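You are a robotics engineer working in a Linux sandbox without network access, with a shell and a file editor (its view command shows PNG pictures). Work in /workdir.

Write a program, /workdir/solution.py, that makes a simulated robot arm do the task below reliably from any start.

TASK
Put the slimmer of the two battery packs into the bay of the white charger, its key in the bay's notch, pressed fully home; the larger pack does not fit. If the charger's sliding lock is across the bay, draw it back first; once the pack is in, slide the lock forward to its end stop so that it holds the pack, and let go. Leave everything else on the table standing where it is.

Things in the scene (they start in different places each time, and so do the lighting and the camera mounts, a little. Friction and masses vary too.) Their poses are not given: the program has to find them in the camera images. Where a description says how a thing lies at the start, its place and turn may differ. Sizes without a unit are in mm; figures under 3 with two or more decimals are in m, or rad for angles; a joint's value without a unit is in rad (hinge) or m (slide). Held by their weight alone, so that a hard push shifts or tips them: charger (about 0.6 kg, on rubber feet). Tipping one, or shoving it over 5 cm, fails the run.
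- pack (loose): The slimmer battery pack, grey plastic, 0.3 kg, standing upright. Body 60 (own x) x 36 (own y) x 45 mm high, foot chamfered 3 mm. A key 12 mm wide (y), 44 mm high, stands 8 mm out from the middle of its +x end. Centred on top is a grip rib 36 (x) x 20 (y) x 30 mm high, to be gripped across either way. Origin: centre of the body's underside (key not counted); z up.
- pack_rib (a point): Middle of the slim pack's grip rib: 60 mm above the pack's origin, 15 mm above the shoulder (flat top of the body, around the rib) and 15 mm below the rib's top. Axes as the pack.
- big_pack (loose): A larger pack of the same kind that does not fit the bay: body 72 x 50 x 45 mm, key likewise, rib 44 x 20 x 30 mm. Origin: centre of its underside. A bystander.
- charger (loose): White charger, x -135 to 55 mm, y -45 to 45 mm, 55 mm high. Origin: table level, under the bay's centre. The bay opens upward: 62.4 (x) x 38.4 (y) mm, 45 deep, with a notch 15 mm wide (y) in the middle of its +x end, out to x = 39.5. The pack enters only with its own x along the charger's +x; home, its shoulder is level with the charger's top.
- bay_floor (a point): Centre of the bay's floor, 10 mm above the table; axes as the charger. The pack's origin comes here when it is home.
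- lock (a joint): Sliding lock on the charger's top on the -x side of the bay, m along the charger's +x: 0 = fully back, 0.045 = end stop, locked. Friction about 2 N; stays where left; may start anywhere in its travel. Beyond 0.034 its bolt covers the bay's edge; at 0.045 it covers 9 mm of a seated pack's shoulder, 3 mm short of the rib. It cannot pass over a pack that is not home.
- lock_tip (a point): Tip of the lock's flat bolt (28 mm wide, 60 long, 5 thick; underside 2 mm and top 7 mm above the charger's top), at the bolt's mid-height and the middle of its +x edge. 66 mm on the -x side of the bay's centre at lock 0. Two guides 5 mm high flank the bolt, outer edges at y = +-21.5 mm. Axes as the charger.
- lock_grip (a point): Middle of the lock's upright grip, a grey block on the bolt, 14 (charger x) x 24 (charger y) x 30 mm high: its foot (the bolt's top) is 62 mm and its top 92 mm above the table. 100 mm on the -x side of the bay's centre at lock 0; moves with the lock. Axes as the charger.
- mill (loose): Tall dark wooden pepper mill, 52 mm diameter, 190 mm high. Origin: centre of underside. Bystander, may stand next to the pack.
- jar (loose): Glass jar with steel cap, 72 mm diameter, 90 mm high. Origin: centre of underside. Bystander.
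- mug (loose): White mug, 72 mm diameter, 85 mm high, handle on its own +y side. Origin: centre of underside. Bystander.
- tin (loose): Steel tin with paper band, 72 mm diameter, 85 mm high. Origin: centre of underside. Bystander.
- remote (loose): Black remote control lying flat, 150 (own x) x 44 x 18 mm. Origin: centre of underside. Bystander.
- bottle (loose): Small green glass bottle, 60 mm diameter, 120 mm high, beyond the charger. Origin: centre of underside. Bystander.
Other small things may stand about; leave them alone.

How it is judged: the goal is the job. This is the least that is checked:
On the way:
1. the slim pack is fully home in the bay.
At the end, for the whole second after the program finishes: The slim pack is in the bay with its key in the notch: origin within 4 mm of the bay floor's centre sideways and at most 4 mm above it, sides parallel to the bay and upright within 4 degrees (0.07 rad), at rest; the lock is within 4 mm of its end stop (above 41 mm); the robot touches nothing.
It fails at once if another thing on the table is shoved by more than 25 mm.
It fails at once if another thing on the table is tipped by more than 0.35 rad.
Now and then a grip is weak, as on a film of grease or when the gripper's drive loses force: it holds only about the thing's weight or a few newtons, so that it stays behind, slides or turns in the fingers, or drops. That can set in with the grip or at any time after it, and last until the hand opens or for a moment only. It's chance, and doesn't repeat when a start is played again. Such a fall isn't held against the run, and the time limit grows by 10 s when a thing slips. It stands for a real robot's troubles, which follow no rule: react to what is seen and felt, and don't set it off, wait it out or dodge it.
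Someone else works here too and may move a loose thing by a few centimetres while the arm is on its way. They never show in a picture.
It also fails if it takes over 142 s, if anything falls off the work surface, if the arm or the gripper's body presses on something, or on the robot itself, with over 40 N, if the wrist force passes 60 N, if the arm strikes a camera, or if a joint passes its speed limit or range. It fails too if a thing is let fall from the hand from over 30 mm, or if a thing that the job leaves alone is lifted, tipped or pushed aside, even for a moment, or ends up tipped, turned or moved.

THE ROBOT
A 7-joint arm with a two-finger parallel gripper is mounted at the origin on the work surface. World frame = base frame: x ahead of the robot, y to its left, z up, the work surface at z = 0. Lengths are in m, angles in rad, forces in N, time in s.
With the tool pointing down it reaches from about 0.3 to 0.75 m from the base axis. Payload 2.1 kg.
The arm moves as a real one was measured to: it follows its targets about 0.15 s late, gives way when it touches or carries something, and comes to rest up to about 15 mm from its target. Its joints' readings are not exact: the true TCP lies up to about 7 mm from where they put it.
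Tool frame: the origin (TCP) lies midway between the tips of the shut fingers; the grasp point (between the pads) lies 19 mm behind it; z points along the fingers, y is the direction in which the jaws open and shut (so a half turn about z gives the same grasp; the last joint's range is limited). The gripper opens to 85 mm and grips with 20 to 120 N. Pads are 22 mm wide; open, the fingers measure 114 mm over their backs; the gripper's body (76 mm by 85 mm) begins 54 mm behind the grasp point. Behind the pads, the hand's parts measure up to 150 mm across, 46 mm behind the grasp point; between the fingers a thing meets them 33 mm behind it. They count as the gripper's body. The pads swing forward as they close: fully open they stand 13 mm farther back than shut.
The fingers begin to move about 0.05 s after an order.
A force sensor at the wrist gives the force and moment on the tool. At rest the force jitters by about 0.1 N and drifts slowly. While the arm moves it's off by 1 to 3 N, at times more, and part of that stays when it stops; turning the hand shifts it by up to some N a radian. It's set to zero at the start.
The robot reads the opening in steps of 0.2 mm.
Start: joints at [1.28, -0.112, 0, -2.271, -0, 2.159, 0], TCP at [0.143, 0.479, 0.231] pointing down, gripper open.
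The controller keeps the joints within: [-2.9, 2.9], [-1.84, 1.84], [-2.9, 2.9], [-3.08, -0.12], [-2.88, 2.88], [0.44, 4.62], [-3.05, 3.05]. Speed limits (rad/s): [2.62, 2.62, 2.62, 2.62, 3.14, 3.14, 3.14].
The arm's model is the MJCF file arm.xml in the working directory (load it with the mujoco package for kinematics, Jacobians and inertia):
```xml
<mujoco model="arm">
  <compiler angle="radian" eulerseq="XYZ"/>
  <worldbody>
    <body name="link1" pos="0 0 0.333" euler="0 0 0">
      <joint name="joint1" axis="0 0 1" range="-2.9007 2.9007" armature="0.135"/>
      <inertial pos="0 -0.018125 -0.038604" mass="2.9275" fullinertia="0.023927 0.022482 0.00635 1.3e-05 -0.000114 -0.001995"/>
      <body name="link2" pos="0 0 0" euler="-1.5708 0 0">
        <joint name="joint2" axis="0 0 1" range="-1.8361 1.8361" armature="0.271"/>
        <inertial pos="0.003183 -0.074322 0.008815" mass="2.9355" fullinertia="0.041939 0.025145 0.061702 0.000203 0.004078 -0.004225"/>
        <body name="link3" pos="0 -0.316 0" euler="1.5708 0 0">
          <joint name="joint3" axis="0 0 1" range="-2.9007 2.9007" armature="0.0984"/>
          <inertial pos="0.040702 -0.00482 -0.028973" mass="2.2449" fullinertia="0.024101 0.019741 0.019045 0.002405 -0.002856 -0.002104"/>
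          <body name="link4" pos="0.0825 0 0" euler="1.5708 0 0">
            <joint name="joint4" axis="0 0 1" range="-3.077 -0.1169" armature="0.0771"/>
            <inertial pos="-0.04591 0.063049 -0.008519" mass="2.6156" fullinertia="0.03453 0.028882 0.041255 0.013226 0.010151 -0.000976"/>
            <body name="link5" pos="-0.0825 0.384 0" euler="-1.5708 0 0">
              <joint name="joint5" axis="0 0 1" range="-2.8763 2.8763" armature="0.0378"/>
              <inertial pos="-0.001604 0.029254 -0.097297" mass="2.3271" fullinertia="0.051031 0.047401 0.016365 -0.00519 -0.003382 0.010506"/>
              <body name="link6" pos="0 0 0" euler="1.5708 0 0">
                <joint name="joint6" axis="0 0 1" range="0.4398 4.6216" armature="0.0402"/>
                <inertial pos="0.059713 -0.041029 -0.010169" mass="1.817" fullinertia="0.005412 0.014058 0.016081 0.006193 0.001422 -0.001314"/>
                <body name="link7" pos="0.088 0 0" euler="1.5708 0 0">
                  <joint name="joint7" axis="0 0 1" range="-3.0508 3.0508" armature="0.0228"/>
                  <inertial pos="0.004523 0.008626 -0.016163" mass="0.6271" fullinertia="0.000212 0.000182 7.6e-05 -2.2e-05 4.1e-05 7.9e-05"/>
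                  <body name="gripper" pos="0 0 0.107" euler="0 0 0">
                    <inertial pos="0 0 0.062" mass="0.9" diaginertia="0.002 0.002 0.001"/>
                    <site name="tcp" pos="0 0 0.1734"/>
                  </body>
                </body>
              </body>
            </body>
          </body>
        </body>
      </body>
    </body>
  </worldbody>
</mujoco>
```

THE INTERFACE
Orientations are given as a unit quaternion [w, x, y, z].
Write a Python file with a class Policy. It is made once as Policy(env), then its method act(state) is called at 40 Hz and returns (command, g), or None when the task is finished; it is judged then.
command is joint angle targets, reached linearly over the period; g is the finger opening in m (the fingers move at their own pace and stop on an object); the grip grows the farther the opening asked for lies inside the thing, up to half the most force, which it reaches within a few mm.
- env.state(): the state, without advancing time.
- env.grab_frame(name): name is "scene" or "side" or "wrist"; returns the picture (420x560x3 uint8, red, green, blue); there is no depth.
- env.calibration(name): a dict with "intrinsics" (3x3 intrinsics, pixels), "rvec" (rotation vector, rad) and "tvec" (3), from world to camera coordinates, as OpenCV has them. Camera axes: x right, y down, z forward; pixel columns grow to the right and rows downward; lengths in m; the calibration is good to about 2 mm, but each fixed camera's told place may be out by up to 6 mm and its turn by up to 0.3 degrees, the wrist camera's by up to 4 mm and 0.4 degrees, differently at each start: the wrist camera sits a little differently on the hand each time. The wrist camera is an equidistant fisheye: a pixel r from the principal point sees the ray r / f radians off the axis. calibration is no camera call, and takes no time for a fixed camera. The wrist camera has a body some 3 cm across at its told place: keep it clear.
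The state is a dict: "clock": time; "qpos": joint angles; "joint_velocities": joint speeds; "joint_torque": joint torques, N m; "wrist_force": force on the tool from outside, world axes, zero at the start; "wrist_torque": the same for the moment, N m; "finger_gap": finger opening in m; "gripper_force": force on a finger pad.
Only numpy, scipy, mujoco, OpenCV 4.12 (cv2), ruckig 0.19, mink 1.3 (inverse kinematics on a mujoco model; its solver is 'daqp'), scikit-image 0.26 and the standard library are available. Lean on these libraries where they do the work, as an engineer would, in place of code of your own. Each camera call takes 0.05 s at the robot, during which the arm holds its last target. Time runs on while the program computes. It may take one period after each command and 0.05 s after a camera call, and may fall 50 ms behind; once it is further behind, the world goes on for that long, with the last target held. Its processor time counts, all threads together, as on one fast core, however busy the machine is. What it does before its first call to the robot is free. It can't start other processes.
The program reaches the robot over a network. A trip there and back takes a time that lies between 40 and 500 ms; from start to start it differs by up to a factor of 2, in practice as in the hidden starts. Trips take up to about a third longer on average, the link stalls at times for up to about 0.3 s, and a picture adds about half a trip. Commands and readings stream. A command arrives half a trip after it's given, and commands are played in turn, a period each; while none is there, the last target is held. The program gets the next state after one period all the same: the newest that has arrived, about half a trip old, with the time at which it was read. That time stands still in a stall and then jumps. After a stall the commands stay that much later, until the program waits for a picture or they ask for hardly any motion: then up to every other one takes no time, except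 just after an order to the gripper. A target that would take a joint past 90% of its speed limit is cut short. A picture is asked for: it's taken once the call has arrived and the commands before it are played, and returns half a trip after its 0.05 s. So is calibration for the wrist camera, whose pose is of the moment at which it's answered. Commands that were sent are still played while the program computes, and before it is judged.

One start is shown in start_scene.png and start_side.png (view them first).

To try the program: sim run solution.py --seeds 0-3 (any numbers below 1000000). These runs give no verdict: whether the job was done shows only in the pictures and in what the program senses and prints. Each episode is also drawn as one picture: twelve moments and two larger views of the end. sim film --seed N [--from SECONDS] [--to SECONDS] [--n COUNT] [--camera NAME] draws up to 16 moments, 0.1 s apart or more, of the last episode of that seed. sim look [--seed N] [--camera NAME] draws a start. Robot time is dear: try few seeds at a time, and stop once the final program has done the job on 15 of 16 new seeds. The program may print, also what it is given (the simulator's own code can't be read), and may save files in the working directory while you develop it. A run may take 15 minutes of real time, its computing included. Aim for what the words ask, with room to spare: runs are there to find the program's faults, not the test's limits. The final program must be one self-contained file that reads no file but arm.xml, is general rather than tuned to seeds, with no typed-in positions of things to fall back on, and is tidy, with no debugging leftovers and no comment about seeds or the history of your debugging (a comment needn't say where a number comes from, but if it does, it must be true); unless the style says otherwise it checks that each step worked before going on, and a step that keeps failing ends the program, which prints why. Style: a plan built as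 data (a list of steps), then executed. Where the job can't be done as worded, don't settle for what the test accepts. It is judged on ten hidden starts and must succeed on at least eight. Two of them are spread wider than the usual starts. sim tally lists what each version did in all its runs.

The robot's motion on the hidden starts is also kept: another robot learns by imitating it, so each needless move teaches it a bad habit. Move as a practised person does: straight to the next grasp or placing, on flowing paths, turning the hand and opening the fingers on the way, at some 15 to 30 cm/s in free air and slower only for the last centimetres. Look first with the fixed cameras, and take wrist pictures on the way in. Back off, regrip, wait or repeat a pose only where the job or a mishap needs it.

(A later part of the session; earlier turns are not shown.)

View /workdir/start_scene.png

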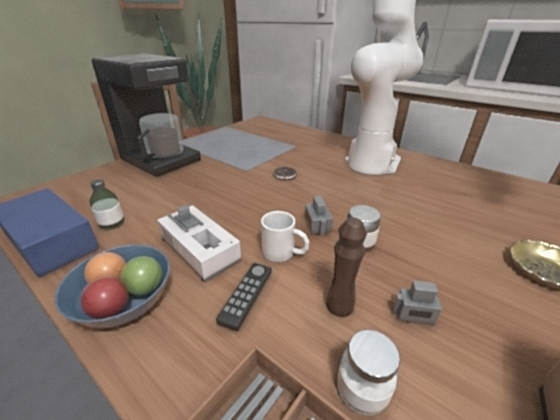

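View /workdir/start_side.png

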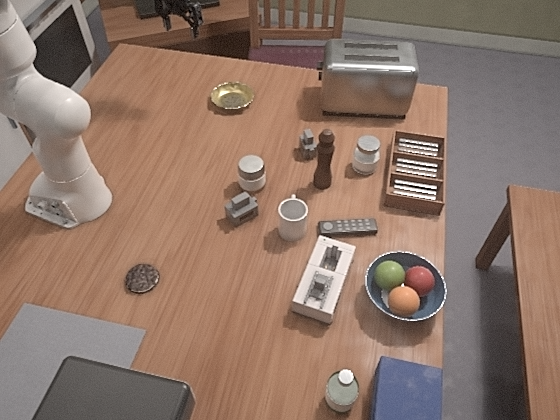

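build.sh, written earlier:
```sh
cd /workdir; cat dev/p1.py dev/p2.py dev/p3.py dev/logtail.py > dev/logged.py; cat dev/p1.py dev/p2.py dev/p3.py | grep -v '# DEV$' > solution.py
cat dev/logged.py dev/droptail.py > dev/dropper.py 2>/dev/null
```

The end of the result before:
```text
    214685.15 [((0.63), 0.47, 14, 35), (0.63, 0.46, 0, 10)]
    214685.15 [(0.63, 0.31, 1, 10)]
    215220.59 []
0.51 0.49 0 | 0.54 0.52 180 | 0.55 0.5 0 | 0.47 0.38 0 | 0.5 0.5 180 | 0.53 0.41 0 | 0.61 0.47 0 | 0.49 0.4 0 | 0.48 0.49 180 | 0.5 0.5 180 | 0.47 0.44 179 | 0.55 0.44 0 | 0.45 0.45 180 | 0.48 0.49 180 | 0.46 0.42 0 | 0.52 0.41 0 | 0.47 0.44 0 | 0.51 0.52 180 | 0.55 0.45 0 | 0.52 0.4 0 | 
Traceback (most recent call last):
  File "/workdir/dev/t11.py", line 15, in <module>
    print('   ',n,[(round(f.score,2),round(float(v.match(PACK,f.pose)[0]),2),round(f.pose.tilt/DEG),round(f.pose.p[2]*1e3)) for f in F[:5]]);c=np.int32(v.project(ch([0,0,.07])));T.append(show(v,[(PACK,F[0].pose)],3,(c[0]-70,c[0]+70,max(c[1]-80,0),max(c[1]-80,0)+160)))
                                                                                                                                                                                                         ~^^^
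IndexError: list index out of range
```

```bash
cd /workdir && cat dev/build.sh && cat dev/p1.py
```

```bash
cd /workdir && cat dev/p2.py
```

```bash
cd /workdir && cat dev/p3.py; sim tally
```

```text
cd /workdir; cat dev/p1.py dev/p2.py dev/p3.py dev/logtail.py > dev/logged.py; cat dev/p1.py dev/p2.py dev/p3.py | grep -v '# DEV$' > solution.py
cat dev/logged.py dev/droptail.py > dev/dropper.py 2>/dev/null
"""Put the slim battery pack into the charger's bay and slide the lock over it.

The fixed cameras give a first map of the table. Wrist pictures on the way in give the fine
poses, by fitting the things' edges. The arm is soft and its link is slow, so friction and load
are learnt from the joint torques and fed forward. PLAN, at the end, lists the steps.
"""
import copy
import itertools
import math
from collections import Counter, deque
from dataclasses import dataclass
from functools import cached_property
from typing import Callable

import cv2
import mink
import mujoco
import numpy as np
import ruckig
from scipy import ndimage
from scipy.spatial.transform import Rotation

cv2.setNumThreads(1)
MM = 1e-3
DEG = math.pi / 180
PERIOD = 1 / 40
UP = np.array([0.0, 0.0, 1.0])


# ---------------------------------------------------------------- geometry

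def rot_z(angle):
    c, s = math.cos(angle), math.sin(angle)
    return np.array([[c, -s, 0], [s, c, 0], [0, 0, 1.0]])


def rot(vector):
    return Rotation.from_rotvec(vector).as_matrix()


def wrap(angle):
    return (angle + math.pi) % (2 * math.pi) - math.pi


@dataclass
class Pose:
    R: np.ndarray
    p: np.ndarray

    @staticmethod
    def upright(x, y, z, yaw=0.0):
        return Pose(rot_z(yaw), np.array([x, y, z], float))

    def __matmul__(self, other):
        return Pose(self.R @ other.R, self.R @ other.p + self.p)

    def __call__(self, points):
        return np.asarray(points, float) @ self.R.T + self.p

    def inv(self):
        return Pose(self.R.T, -self.R.T @ self.p)

    def shifted(self, shift):
        return Pose(self.R, self.p + shift)

    def turned(self, yaw):
        return Pose(rot_z(yaw) @ self.R, self.p)

    @property
    def yaw(self):
        return math.atan2(self.R[1, 0], self.R[0, 0])

    @property
    def tilt(self):
        return math.acos(np.clip(self.R[2, 2], -1, 1))


# ---------------------------------------------------------------- the things' shapes (sizes in mm)

ROUNDING = 0.4  # rounded edges show this far inside the stated sizes


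def box(x0, x1, y0, y1, z0, z1):
    return np.array([[x0, y0, z0], [x1, y1, z1]]) * MM


def line(a, b):
    return [(np.array(a) * MM, np.array(b) * MM)]


def outline(corners, z):
    return [edge for a, b in zip(corners, corners[1:] + corners[:1]) for edge in line((*a, z), (*b, z))]


def prism(corners, z0, z1):
    uprights = [edge for corner in corners for edge in line((*corner, z0), (*corner, z1))]
    return outline(corners, z0) + outline(corners, z1) + uprights


def rectangle(x0, x1, y0, y1):
    return [(x0, y0), (x1, y0), (x1, y1), (x0, y1)]


def corners(boxes):
    return np.array([corner for low_high in boxes for corner in itertools.product(*low_high.T)])


def hidden(points, eye, boxes):
    """Which points the boxes hide from the eye, all given in one frame."""
    ray = eye - points
    ray = np.where(np.abs(ray) < 1e-9, 1e-9, ray)[:, None]
    near = (boxes[:, 0] + 0.1 * MM - points[:, None]) / ray
    far = (boxes[:, 1] - 0.1 * MM - points[:, None]) / ray
    enter, leave = np.minimum(near, far).max(2), np.maximum(near, far).min(2)
    return ((enter < leave) & (leave > 0)).any(1)


class Shape:
    """A thing as points along its edges, and the boxes it is made of."""

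    def __init__(self, edges, solids, spacing):
        points, tangents = [], []
        for a, b in edges:
            length = np.linalg.norm(b - a)
            n = max(1, round(length / (spacing * MM)))
            points.append(a + np.outer((np.arange(n) + 0.5) / n, b - a))
            tangents.append(np.tile((b - a) / length, (n, 1)))
        self.points, self.tangents = np.vstack(points), np.vstack(tangents)
        self.solids = np.array(solids)

    def thinned(self):
        few = copy.copy(self)
        few.points, few.tangents = self.points[1::3], self.tangents[1::3]
        return few


def pack_shape(length, width, rib, spacing):
    x, y, key, rib_x, rib_y, shoulder, top = np.array([length / 2, width / 2, 6, rib / 2, 10, 45, 75]) - ROUNDING
    corners = [(-x, -y), (x, -y), (x, -key), (x + 8, -key), (x + 8, key), (x, key), (x, y), (-x, y)]
    edges = prism(corners, 3, shoulder) + prism(rectangle(-rib_x, rib_x, -rib_y, rib_y), shoulder, top)
    solids = [box(-x, x, -y, y, 3, shoulder), box(0, x + 8, -key, key, 3, shoulder),
              box(-rib_x, rib_x, -rib_y, rib_y, 40, top)]
    return Shape(edges, solids, spacing)


def lock_shape(travel, spacing):
    x = travel / MM
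    ends = [edge for at in (x - 126, x - 66) for z in (57, 62) for edge in line((at, -14, z), (at, 14, z))]
    grip, top = (x - 107 + ROUNDING, x - 93 - ROUNDING, ROUNDING - 12, 12 - ROUNDING), 92 - ROUNDING
    solids = [box(x - 126, x - 66, -14, 14, 57, 62), box(*grip, 61, top)]
    return Shape(prism(rectangle(*grip), 62, top) + ends, solids, spacing)


def charger_shape(travel, spacing):
    """The charger's body; the lock only hides parts of it."""
    corners = rectangle(-135, 55, -45, 45)
    rim = [(-31.2, -19.2), (31.2, -19.2), (31.2, -7.5), (39.5, -7.5),
           (39.5, 7.5), (31.2, 7.5), (31.2, 19.2), (-31.2, 19.2)]
    uprights = [edge for corner in corners for edge in line((*corner, 4), (*corner, 55))]
    solids = [box(-135, 55, -45, 45, 0, 55), *lock_shape(travel, 30).solids]
    return Shape(outline(corners, 55) + outline(rim, 55) + uprights, solids, spacing)


CHARGER_WALLS = np.array([box(-135, -31.7, -45, 45, 0, 55), box(40, 55, -45, 45, 0, 55),
                          box(-135, 55, -45, -19.7, 0, 55), box(-135, 55, 19.7, 45, 0, 55),
                          box(31.7, 55, -45, -8, 0, 55), box(31.7, 55, 8, 45, 0, 55)])


def pad_setback(gap):
    """How far, in mm, the fingertips stand behind the TCP: the pads swing on an arc."""
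    return 56.8 - math.sqrt(57.15 ** 2 - (gap / MM / 2 - 6) ** 2)


def pads_shape(gap):
    """The outlines of the pads' tips, in the tool frame."""
    half, tip = gap / MM / 2, -pad_setback(gap)
    edges = []
    for y, back in ((half, half + 6), (-half, -half - 6)):
        edges += line((-10, y, tip), (10, y, tip)) + line((-11, y, tip), (-11, back, tip))
    return Shape(edges, finger_solids(gap)[:1], 1)


def finger_solids(gap):
    """Boxes around the fingers, their links and the palm, in the tool frame."""
    half, tip = gap / MM / 2, -pad_setback(gap)
    parts = [box(-20, 20, -43, 43, -120, -85)]
    for x, inner, outer, low in ((12, half - 0.5, half + 10, 0), (9, half, half + 17, 5), (14, half, half + 26, 28),
                                 (20, half - 1, half + 30, 38), (20, half, 62 + 0.3 * half, 58)):
        parts += [box(-x, x, inner, outer, -110, tip - low), box(-x, x, -outer, -inner, -110, tip - low)]
    return np.array(parts)


def hand_solids(gap):
    """The same with the gripper's body and the camera."""
    body = [box(-x, x, -y, y, -230, -73) for x, y in ((38, 20), (31, 33), (20, 43))]
    return np.array([*finger_solids(gap), *body, box(-96, -38, -28, 20, -170, -123)])


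SLIM, BIG = (60, 36, 36), (72, 50, 44)
PACK, BIG_PACK = pack_shape(*SLIM, 2), pack_shape(*BIG, 2)
ROUGH_PACKS = [pack_shape(*size, 6) for size in (SLIM, BIG)]
# How the pack can rest: the axis of its quarter turn from upright, and the height of its middle.
RESTS = [([0, 0, 0], 30), ([1, 0, 0], 18), ([-1, 0, 0], 18), ([0, -1, 0], 30), ([0, 1, 0], 38)]
HOME = Pose.upright(0, 0, 10 * MM)  # the seated pack in the charger's frame
LOCK_TRACK = Shape(line((-133, -6, 60), (-34, -6, 60)) + line((-133, 6, 60), (-34, 6, 60)), CHARGER_WALLS, 1)
LOCK_STOP = 45 * MM
MILL_RADIUS, MILL_HEIGHT, JAR_HEIGHT = 26 * MM, 190 * MM, 90 * MM


# ---------------------------------------------------------------- pictures

class View:
    """A picture, the camera that took it, and the maps drawn from it."""
    BINS = 12

    def __init__(self, image, intrinsics, pose, fisheye=False):
        self.image, self.pose, self.fisheye = image, pose, fisheye
        self.focal, self.centre = intrinsics[0, 0], intrinsics[:2, 2]
        self.covers = []  # (frame, boxes) that stand in front of the things
        red, green, blue = cv2.split(cv2.GaussianBlur(image.astype(np.float32), (0, 0), 0.7))
        self.light = (red + green + blue) / 3
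        warmth = (red - blue) / (red + blue + 10)
        # The table's wood is red by ratio even in shade, and red by difference even under glare.
        self.plain = 1 - np.clip(np.maximum((warmth - 0.10) / 0.07, (red - blue - 28) / 16), 0, 1)
        self.blue = warmth < -0.1
        self.channels = np.dstack([np.log(self.light + 25), 2 * warmth])
        self.edges = self._edge_maps()

    def _edge_maps(self):
        """Edge strength in 0..1, for each direction of the edge's normal."""
        gx, gy = (cv2.split(cv2.Sobel(self.channels, cv2.CV_32F, *order, scale=1 / 8)) for order in ((1, 0), (0, 1)))
        xx, yy, xy = (a[0] * b[0] + a[1] * b[1] for a, b in ((gx, gx), (gy, gy), (gx, gy)))
        power = xx + yy + 1e-9
        strength = np.sqrt(power)
        strength /= strength + 0.04
        cos, sin = (xx - yy) / power, 2 * xy / power
        maps = np.empty((self.BINS,) + power.shape, np.float32)
        for k in range(self.BINS):
            angle = 2 * math.pi * k / self.BINS
            along = np.maximum(cos * math.cos(angle) + sin * math.sin(angle), 0)
            maps[k] = strength * along * along
        return maps

    @cached_property
    def halved(self):
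        """The same view at half the size, in which edges are found from farther off."""
        focal, centre = self.focal / 2, (self.centre - 0.5) / 2
        small = cv2.resize(self.image, None, fx=0.5, fy=0.5, interpolation=cv2.INTER_AREA)
        view = View(small, np.c_[focal * np.eye(2), centre], self.pose, self.fisheye)
        view.covers = self.covers
        return view

    @cached_property
    def grey(self):
        """Where the picture has the packs' colour: plain, and neither black nor white beside the table's wood."""
        share = self.light / np.median(self.light[self.plain < 0.5])
        return self.plain * ~self.blue * np.clip((share - 0.3) / 0.12, 0, 1) * np.clip((1.5 - share) / 0.25, 0, 1)

    def project(self, points):
        local = (points - self.pose.p) @ self.pose.R
        if not self.fisheye:
            return self.centre + self.focal * local[..., :2] / local[..., 2:]
        off_axis = np.hypot(local[..., :1], local[..., 1:2]) + 1e-12
        return self.centre + self.focal * local[..., :2] * np.arctan2(off_axis, local[..., 2:]) / off_axis

    def sample(self, layer, points, outside=0.0):
        """A map's values at a two-dimensional array of world points."""
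        return cv2.remap(layer, self.project(points).astype(np.float32), None, cv2.INTER_LINEAR, borderValue=outside)

    def trace(self, shape, pose):
        """The shape's visible edge points: in the world, in the picture, their normals and lengths there."""
        seen = ~hidden(shape.points, pose.inv()(self.pose.p), shape.solids)
        points, tangents = pose(shape.points[seen]), shape.tangents[seen] @ pose.R.T
        for frame, boxes in self.covers:
            into = frame.inv()
            seen = ~hidden(into(points), into(self.pose.p), boxes)
            points, tangents = points[seen], tangents[seen]
        pixels = self.project(points)
        along = self.project(points + MM * tangents) - pixels
        length = np.linalg.norm(along, axis=1) + 1e-9
        normals = np.c_[-along[:, 1], along[:, 0]] / length[:, None]
        inside = ((pixels > 3) & (pixels < np.array(self.light.shape[::-1]) - 4)).all(1)
        return points[inside], pixels[inside], normals[inside], length[inside]

    def slopes(self, points, pixels):
        """How the points' pixels move per metre along each world axis: (3, n, 2)."""
        return (self.project(points + MM * np.eye(3)[:, None]) - pixels) / MM

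    def match(self, shape, pose, shifts=np.zeros((1, 3))):
        """How well the shape's edges meet the picture's, for each shift of the pose."""
        points, pixels, normals, length = self.trace(shape, pose)
        if len(points) < 8:
            return np.zeros(len(shifts))
        terms = np.concatenate([self.slopes(points, pixels), pixels[None]]).astype(np.float32)
        basis = np.c_[shifts, np.ones(len(shifts))].astype(np.float32)
        bins = np.rint(np.arctan2(normals[:, 1], normals[:, 0]) / math.pi * self.BINS) % self.BINS
        height, width = self.light.shape
        rows = np.clip(basis @ terms[..., 1], 0, height - 1) + np.float32(bins * height)
        found = cv2.remap(self.edges.reshape(-1, width), basis @ terms[..., 0], rows, cv2.INTER_LINEAR)
        return found @ length / length.sum()

    def edge_offsets(self, pixels, normals, reach):
        """The offset along each normal, in pixels, of the strongest edge near by, and its strength."""
        steps = np.arange(-2 * reach - 2, 2 * reach + 3) / 2
        along = normals[:, ::-1] * [1, -1]
        spots = pixels[:, None] + steps[:, None] * normals[:, None]
        profile = np.mean([cv2.remap(self.channels, np.float32(spots + side * along[:, None]), None, cv2.INTER_LINEAR,
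                                     borderMode=cv2.BORDER_REPLICATE) for side in (-1, 0, 1)], 0)
        slope, steps = np.linalg.norm(profile[:, 2:] - profile[:, :-2], axis=2), steps[1:-1]
        left, middle, right = slope[:, :-2], slope[:, 1:-1], slope[:, 2:]
        appeal = (middle >= np.maximum(left, right)) * middle * np.exp(-(steps[1:-1] / reach) ** 2)
        row, k = np.arange(len(pixels)), appeal.argmax(1)
        left, middle, right = left[row, k], middle[row, k], right[row, k]
        between = np.clip((right - left) / (2 * (2 * middle - left - right) + 1e-9), -0.5, 0.5)
        return steps[k + 1] + between / 2, middle * (appeal[row, k] > 0)

    def fit(self, shape, pose, prior, spread):
        """Fit a pose to the edges, held to the prior by the spread of its shift and turn in its own axes."""
        stiffness = np.diag(1 / np.square(spread))
        for reach in (3, 3, 2, 2, 2, 2):
            points, pixels, normals, length = self.trace(shape, pose)
            if len(points) < 8:
                break
            offsets, strength = self.edge_offsets(pixels, normals, reach)
            shift = np.einsum("kni,ni->nk", self.slopes(points, pixels), normals) @ pose.R
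            jacobian = np.c_[shift, np.cross(pose.inv()(points), shift)]
            weight = length * strength ** 2 / (strength ** 2 + 0.04 ** 2) / (1 + (2.5 * offsets / reach) ** 2)
            back = pose.inv() @ prior
            pull = np.r_[back.p, Rotation.from_matrix(back.R).as_rotvec()]
            weighted = jacobian.T * weight * 0.5
            step = np.linalg.solve(weighted @ jacobian + stiffness, weighted @ offsets + stiffness @ pull)
            pose = pose @ Pose(rot(step[3:]), step[:3])
        return Fit(pose, float(self.match(shape, pose)[0]))


def spread(shift_mm, turn_deg):
    return np.r_[np.broadcast_to(shift_mm, 3) * MM, np.broadcast_to(turn_deg, 3) * DEG]


def shift_grid(reach, step):
    """Level shifts on a square grid."""
    n = round(reach / step)
    return np.mgrid[-n:n + 1, -n:n + 1, 0:1].reshape(3, -1).T * step


@dataclass
class Fit:
    pose: Pose
    score: float
    each: list = None  # the pose as each of several views has it


def search(views, shape, pose, turns, reach, step, slack=0.0):
    """The best fit among turns about the vertical and level shifts of a pose.

    The views may disagree by the slack, as their calibrations do.
    """
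    shifts = shift_grid(reach, step)
    side, window = math.isqrt(len(shifts)), 2 * round(slack / step) + 1
    scores = np.array([[view.match(shape, pose.turned(turn), shifts) for turn in turns] for view in views])
    eased = ndimage.maximum_filter(scores.reshape(len(views), -1, side, side), size=(1, 1, window, window))
    total = eased.mean(0).reshape(len(turns), -1)
    k, best = np.unravel_index(total.argmax(), total.shape)
    near = np.abs(shifts - shifts[best]).max(1) <= window * step / 2
    each = [shifts[np.where(near, score[k], -1).argmax()] for score in scores]
    pose = pose.turned(turns[k])
    return Fit(pose.shifted(np.mean(each, 0)), float(total[k, best]), [pose.shifted(shift) for shift in each])


def best(fits):
    return max(fits, key=lambda fit: fit.score)


def fan(reach_deg, step_deg):
    return np.arange(-reach_deg, reach_deg + step_deg / 2, step_deg) * DEG


def locate(view, shape, guess, turns, reach, leeway=spread((20, 20, 4), (0.5, 0.5, 10))):
    """Find a thing in a wrist picture: a wide search, a narrow one, then a fit to its edges."""
    pose = search([view.halved], shape.thinned(), guess, turns, reach, 2.5 * MM).pose
    pose = search([view], shape, pose, fan(6, 2), 4.8 * MM, 0.8 * MM).pose
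    return view.fit(shape, pose, pose, leeway)


def locate_held(view, hand, held):
    """Find the pack between the fingers, where it may have slid or swung, or have its key the other way."""
    expected = hand @ held
    shifts = np.mgrid[-16:17, 0:1, -4:13].reshape(3, -1).T * [0.7 * MM, 0, 2 * MM]
    pads, guesses = np.array([0, 0, -10 * MM]), []
    for swing in fan(30, 3):
        turn = rot([0, swing, 0])
        pose = hand @ Pose(turn, pads - turn @ pads) @ held
        score = view.match(PACK, pose, shifts @ hand.R.T) - 0.1 * abs(swing) - 2.0 * np.abs(shifts[:, 2])
        guesses.append(Fit(pose.shifted(hand.R @ shifts[score.argmax()]), score.max()))
    guess = best(guesses).pose
    steady = view.fit(PACK, guess, expected, spread((6, 6, 1.5), 0.6))
    slipped = view.fit(PACK, guess, guess, spread(4, 3))
    fit = slipped if slipped.score > steady.score + 0.04 else steady
    pose = fit.pose @ Pose.upright(0, 0, 0, math.pi)
    backwards = view.fit(PACK, pose, pose, spread(1, 0.5))
    return backwards if backwards.score > fit.score + 0.03 else fit


PACK_SEEN, CHARGER_SEEN, PACK_LIKE = 0.3, 0.4, 0.53  # the least believable edge scores, and likeness


def likeness(view, pose):
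    """How surely the slim pack shows at a pose, 0..1: its outline must be an edge with grey only inside."""
    inside = np.zeros(view.light.shape, np.uint8)
    for solid in PACK.solids:
        cv2.fillConvexPoly(inside, cv2.convexHull(np.int32(np.rint(view.project(pose(corners([solid])))))), 1)
    _, pixels, normals, length = view.trace(PACK, pose)
    sides = [tuple(np.int32(np.rint(pixels + step * normals)).T[::-1]) for step in (-3, 3)]
    rim = ~np.logical_and(inside[sides[0]], inside[sides[1]])
    if rim.sum() < 60 or inside[[0, -1]].any() or inside[:, [0, -1]].any():
        return 0.0
    beyond = np.where(inside[sides[0]], view.grey[sides[1]], view.grey[sides[0]])[rim]
    offsets, strength = view.edge_offsets(pixels[rim], normals[rim], 2)
    found = np.clip(strength / 0.05, 0, 1) * (np.abs(offsets) < 1.5) * (1 - 0.7 * beyond)
    return float(np.average(found, weights=length[rim]) * np.clip(view.grey[inside > 0].mean() / 0.85, 0, 1))


def is_big_pack(view, pose):
    return locate(view, BIG_PACK, pose, [0, math.pi], 15 * MM).score > view.match(PACK, pose)[0]


def locate_dropped(view, spot, charger, taken):
    """Poses near a spot that the pack may have, with their likeness: standing, lying, or in or on the charger.

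    The cells marked taken held other things before the pack fell.
    """
    small, shape, middle = view.halved, PACK.thinned(), 30 * MM * UP

    def centred(R, xy, height):
        return Pose(R, np.r_[xy, height * MM] - R @ middle)

    def judged(pose, leeway, doubt):
        pose = search([view], shape, pose, fan(8, 2), 4 * MM, MM).pose
        pose = view.fit(PACK, pose, pose, leeway).pose
        under = np.linalg.norm(GRID - pose(middle)[:2], axis=2) < 20 * MM
        points = charger.inv()(pose(shape.points))[:, None]
        sunk = ((points > CHARGER_WALLS[:, 0] + 4 * MM) & (points < CHARGER_WALLS[:, 1] - 4 * MM)).all(2).any(1)
        doubt += 0.4 * taken[under].sum() / max(under.sum(), 1) + 5 * sunk.mean()
        return Fit(pose, likeness(view, pose) - doubt)

    distance = np.linalg.norm(GRID - spot[:2], axis=2)
    grey = cv2.GaussianBlur(view.sample(view.grey, level(35 * MM)) - 0.5 * taken, (0, 0), 2.5)
    grey -= distance + (distance > 0.16) + within(charger, -135, 55, -45, 45)
    spots, fits = [(GRID[cell], 0) for cell in peaks(grey, 3, 45 * MM)], []
    if np.linalg.norm(spot[:2] - charger.p[:2]) < 0.1:
        spots += [(charger([x, 0, 0])[:2], 55) for x in (-20 * MM, 25 * MM)]
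        seated = locate(view, PACK, charger @ HOME, [0], 2.5 * MM, spread(2, 1))
        if seated.score > 0.25:  # so much like the empty bay that only gripping tells
            fits.append(Fit(charger @ HOME, max(likeness(view, seated.pose), PACK_LIKE + 0.1)))
        tilts = [(0, angle, 0) for angle in fan(48, 6)] + [(angle, 0, 0) for angle in fan(36, 12)]
        askew = [search([small], shape, centred(charger.R @ rot(tilt), charger.p[:2], 69), fan(6, 6), 20 * MM, 2 * MM)
                 for tilt in tilts if np.abs(tilt).max() > 15 * DEG]
        fits += [judged(fit.pose, spread(5, 5), 0.05) for fit in sorted(askew, key=lambda fit: -fit.score)[:8]]
    for (xy, floor), (axis, height) in itertools.product(spots, RESTS):
        guess = centred(rot(np.array(axis) * math.pi / 2), xy, floor + height)
        pose = search([small], shape, guess, fan(174, 12), 27 * MM, 3 * MM).pose
        turns = (0,) if any(axis) else (0, math.pi)
        fits += [judged(pose.turned(turn), spread(3, 2), 0.15 * bool(floor)) for turn in turns]
    return [fit for fit in fits if fit.score >= PACK_LIKE]


def pad_offset(view, hand, gap):
    """Where the pads show, in the tool frame, against where the camera's told mount puts them."""
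    shape = pads_shape(gap)
    shifts = np.mgrid[-12:13, -12:13, -3:4].reshape(3, -1).T * [0.6 * MM, 0.6 * MM, 1.5 * MM]
    score = view.match(shape, hand, shifts @ hand.R.T) - 0.03 * (np.linalg.norm(shifts, axis=1) / (5 * MM)) ** 2
    fit = view.fit(shape, hand.shifted(hand.R @ shifts[score.argmax()]), hand, spread(2, 0.05))
    return hand.inv()(fit.pose.p), fit.score


def read_lock(views, chargers):
    """The lock's travel, given the charger's pose in each view: its edges must fit and its bolt be the dark part."""
    travels = np.arange(-2, 47.1, 0.25) * MM
    score = np.zeros(len(travels))
    for view, charger in zip(views, chargers):
        for part in np.array_split(np.arange(len(travels)), 5):
            middle = travels[part].mean()
            score[part] += view.match(lock_shape(middle, 2), charger, np.outer(travels[part] - middle, charger.R[:, 0]))
        points, pixels, _, _ = view.trace(LOCK_TRACK, charger)
        if len(points):
            shade = view.channels[..., 0][tuple(np.int32(np.rint(pixels)).T[::-1])]
            dark = np.clip((np.mean(np.percentile(shade, [25, 90])) - shade) / 0.15, -1, 1)
            on_bolt = np.abs(charger.inv()(points)[:, 0] - travels[:, None] + 96 * MM) < 30 * MM
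            score += 0.15 * (2 * on_bolt - 1) @ dark / len(LOCK_TRACK.points)
    return float(travels[score.argmax()])


# ---------------------------------------------------------------- the table, from the fixed cameras

CELL = 5 * MM
GRID = np.mgrid[0.15:0.85:CELL, -0.6:0.6:CELL].transpose(1, 2, 0)


def level(z):
    return np.dstack([GRID, np.full(GRID.shape[:2], z)])


def peaks(score, count, apart):
    """The grid's best cells, as (row, column)."""
    score, found = score.copy(), []
    for _ in range(count):
        found.append(np.unravel_index(score.argmax(), score.shape))
        score[np.linalg.norm(GRID - GRID[found[-1]], axis=2) < apart] = -np.inf
    return found


def brightness(view):
    """The picture's lightness as a share of the table's."""
    return view.light / np.median(view.sample(view.light, level(0.0)[30:110, 60:180]))


def column_contrast(view, layer, heights, surround):
    """For each cell: a map's mean over a column standing there, less that of the columns around it."""
    mean = np.mean([view.sample(layer, level(z)) for z in heights], 0)
    return cv2.GaussianBlur(mean, (0, 0), 1.5) - 0.65 * cv2.GaussianBlur(mean, (0, 0), surround / CELL)


def find_charger(views):
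    """The charger's fit and its lock's travel."""
    white = np.mean([view.sample(view.plain * np.clip(brightness(view) - 0.6, 0, 0.7), level(55 * MM))
                     for view in views], 0)
    cells = np.mgrid[-25:26, -25:26].transpose(1, 2, 0) * CELL
    yaws, responses = np.arange(0, 180, 10) * DEG, []
    for yaw in yaws:
        x, y = np.abs(cells @ rot_z(yaw)[:2, :2]).transpose(2, 0, 1) / MM
        top = (x < 95) & (y < 45)
        face, around = top & ((x > 80) | (y > 22)), (x < 115) & (y < 65) & ~top
        responses.append(cv2.filter2D(white, -1, np.float32(face / face.sum() - around / around.sum())))
    responses = np.dstack(responses)
    shape, fits = charger_shape(LOCK_STOP / 2, 6), []
    for cell in peaks(responses.max(2), 2, 60 * MM):
        for yaw in yaws[responses[cell].argmax()] + np.array([0, math.pi]):
            guess = Pose.upright(*GRID[cell], 0, yaw) @ Pose.upright(40 * MM, 0, 0)
            fits.append(search(views, shape, guess, fan(10, 2), 22 * MM, 2 * MM, slack=8 * MM))
    fit = best(fits)
    each = [search([view], shape, pose, fan(2, 0.5), 3 * MM, 0.5 * MM).pose for view, pose in zip(views, fit.each)]
    return fit, read_lock(views, each)


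def find_mill(views):
    score = sum(column_contrast(view, np.clip((0.85 - brightness(view)) / 0.3, 0, 1) * (1 - view.plain),
                                np.linspace(10, 170, 9) * MM, 35 * MM) for view in views)
    return GRID[peaks(score, 1, 0)[0]]


def within(pose, x0, x1, y0, y1):
    """The cells inside a rectangle, given in mm in a thing's frame."""
    x, y, _ = pose.inv()(level(0.0)).transpose(2, 0, 1) / MM
    return (x > x0) & (x < x1) & (y > y0) & (y < y1)


def find_packs(views, charger):
    """Fits of the slim pack at the places that may hold it, the likeliest first."""
    grey = [column_contrast(view, view.plain * np.clip((1.35 - brightness(view)) / 0.4, 0, 1),
                            np.linspace(12, 62, 5) * MM, 45 * MM) for view in views]
    score = np.mean(grey, 0) + 0.5 * np.min(grey, 0)
    reach = np.linalg.norm(GRID, axis=2)
    score[within(charger, -145, 65, -55, 55) | (reach < 0.28) | (reach > 0.8)] = -1
    rough = [[search(views, shape, Pose.upright(*GRID[cell], 0), np.arange(0, 180, 15) * DEG,
                     20 * MM, 2.5 * MM, slack=5 * MM) for shape in ROUGH_PACKS] for cell in peaks(score, 7, 50 * MM)]
    places = []
    for pair in sorted(rough, key=lambda pair: -best(pair).score):
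        if len(places) < 3 and all(np.linalg.norm(best(pair).pose.p - best(other).pose.p) > 40 * MM for other in places):
            turns = np.r_[fan(8, 4), fan(8, 4) + math.pi]
            places.append([search(views, shape, fit.pose, turns, 10 * MM, MM, slack=6 * MM)
                           for shape, fit in zip(ROUGH_PACKS, pair)])
    places.sort(key=lambda pair: pair[1].score - 1.5 * pair[0].score)
    return [slim for slim, _ in places]


def height_map(views, mill):
    """For each cell, the height of the column that neither view shows as bare table, up to a jar's."""
    masks = []
    for view in views:
        mask = cv2.morphologyEx(view.plain, cv2.MORPH_CLOSE, np.ones((7, 3)))
        foot, top, side = view.project(np.array([[*mill, 0], [*mill, MILL_HEIGHT], [*mill, 0] + MILL_RADIUS * view.pose.R[:, 0]]))
        cv2.line(mask, np.int32(foot), np.int32(top), 1.0, round(2 * np.linalg.norm(side - foot)))
        masks.append(mask)
    heights = np.arange(5 * MM, JAR_HEIGHT, 10 * MM)
    filled = np.array([np.minimum(*(view.sample(mask, level(z)) for view, mask in zip(views, masks))) > 0.5
                       for z in heights])
    share = filled.cumsum(0) / np.arange(1, len(heights) + 1)[:, None, None]
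    top = np.max((filled & (share > 0.6)) * (heights[:, None, None] + 5 * MM), 0)
    return cv2.morphologyEx(np.float32(top), cv2.MORPH_OPEN, np.ones((3, 3)))


def camera_pose(calibration):
    return Pose(rot(np.array(calibration["rvec"], float)), np.array(calibration["tvec"], float)).inv()
```

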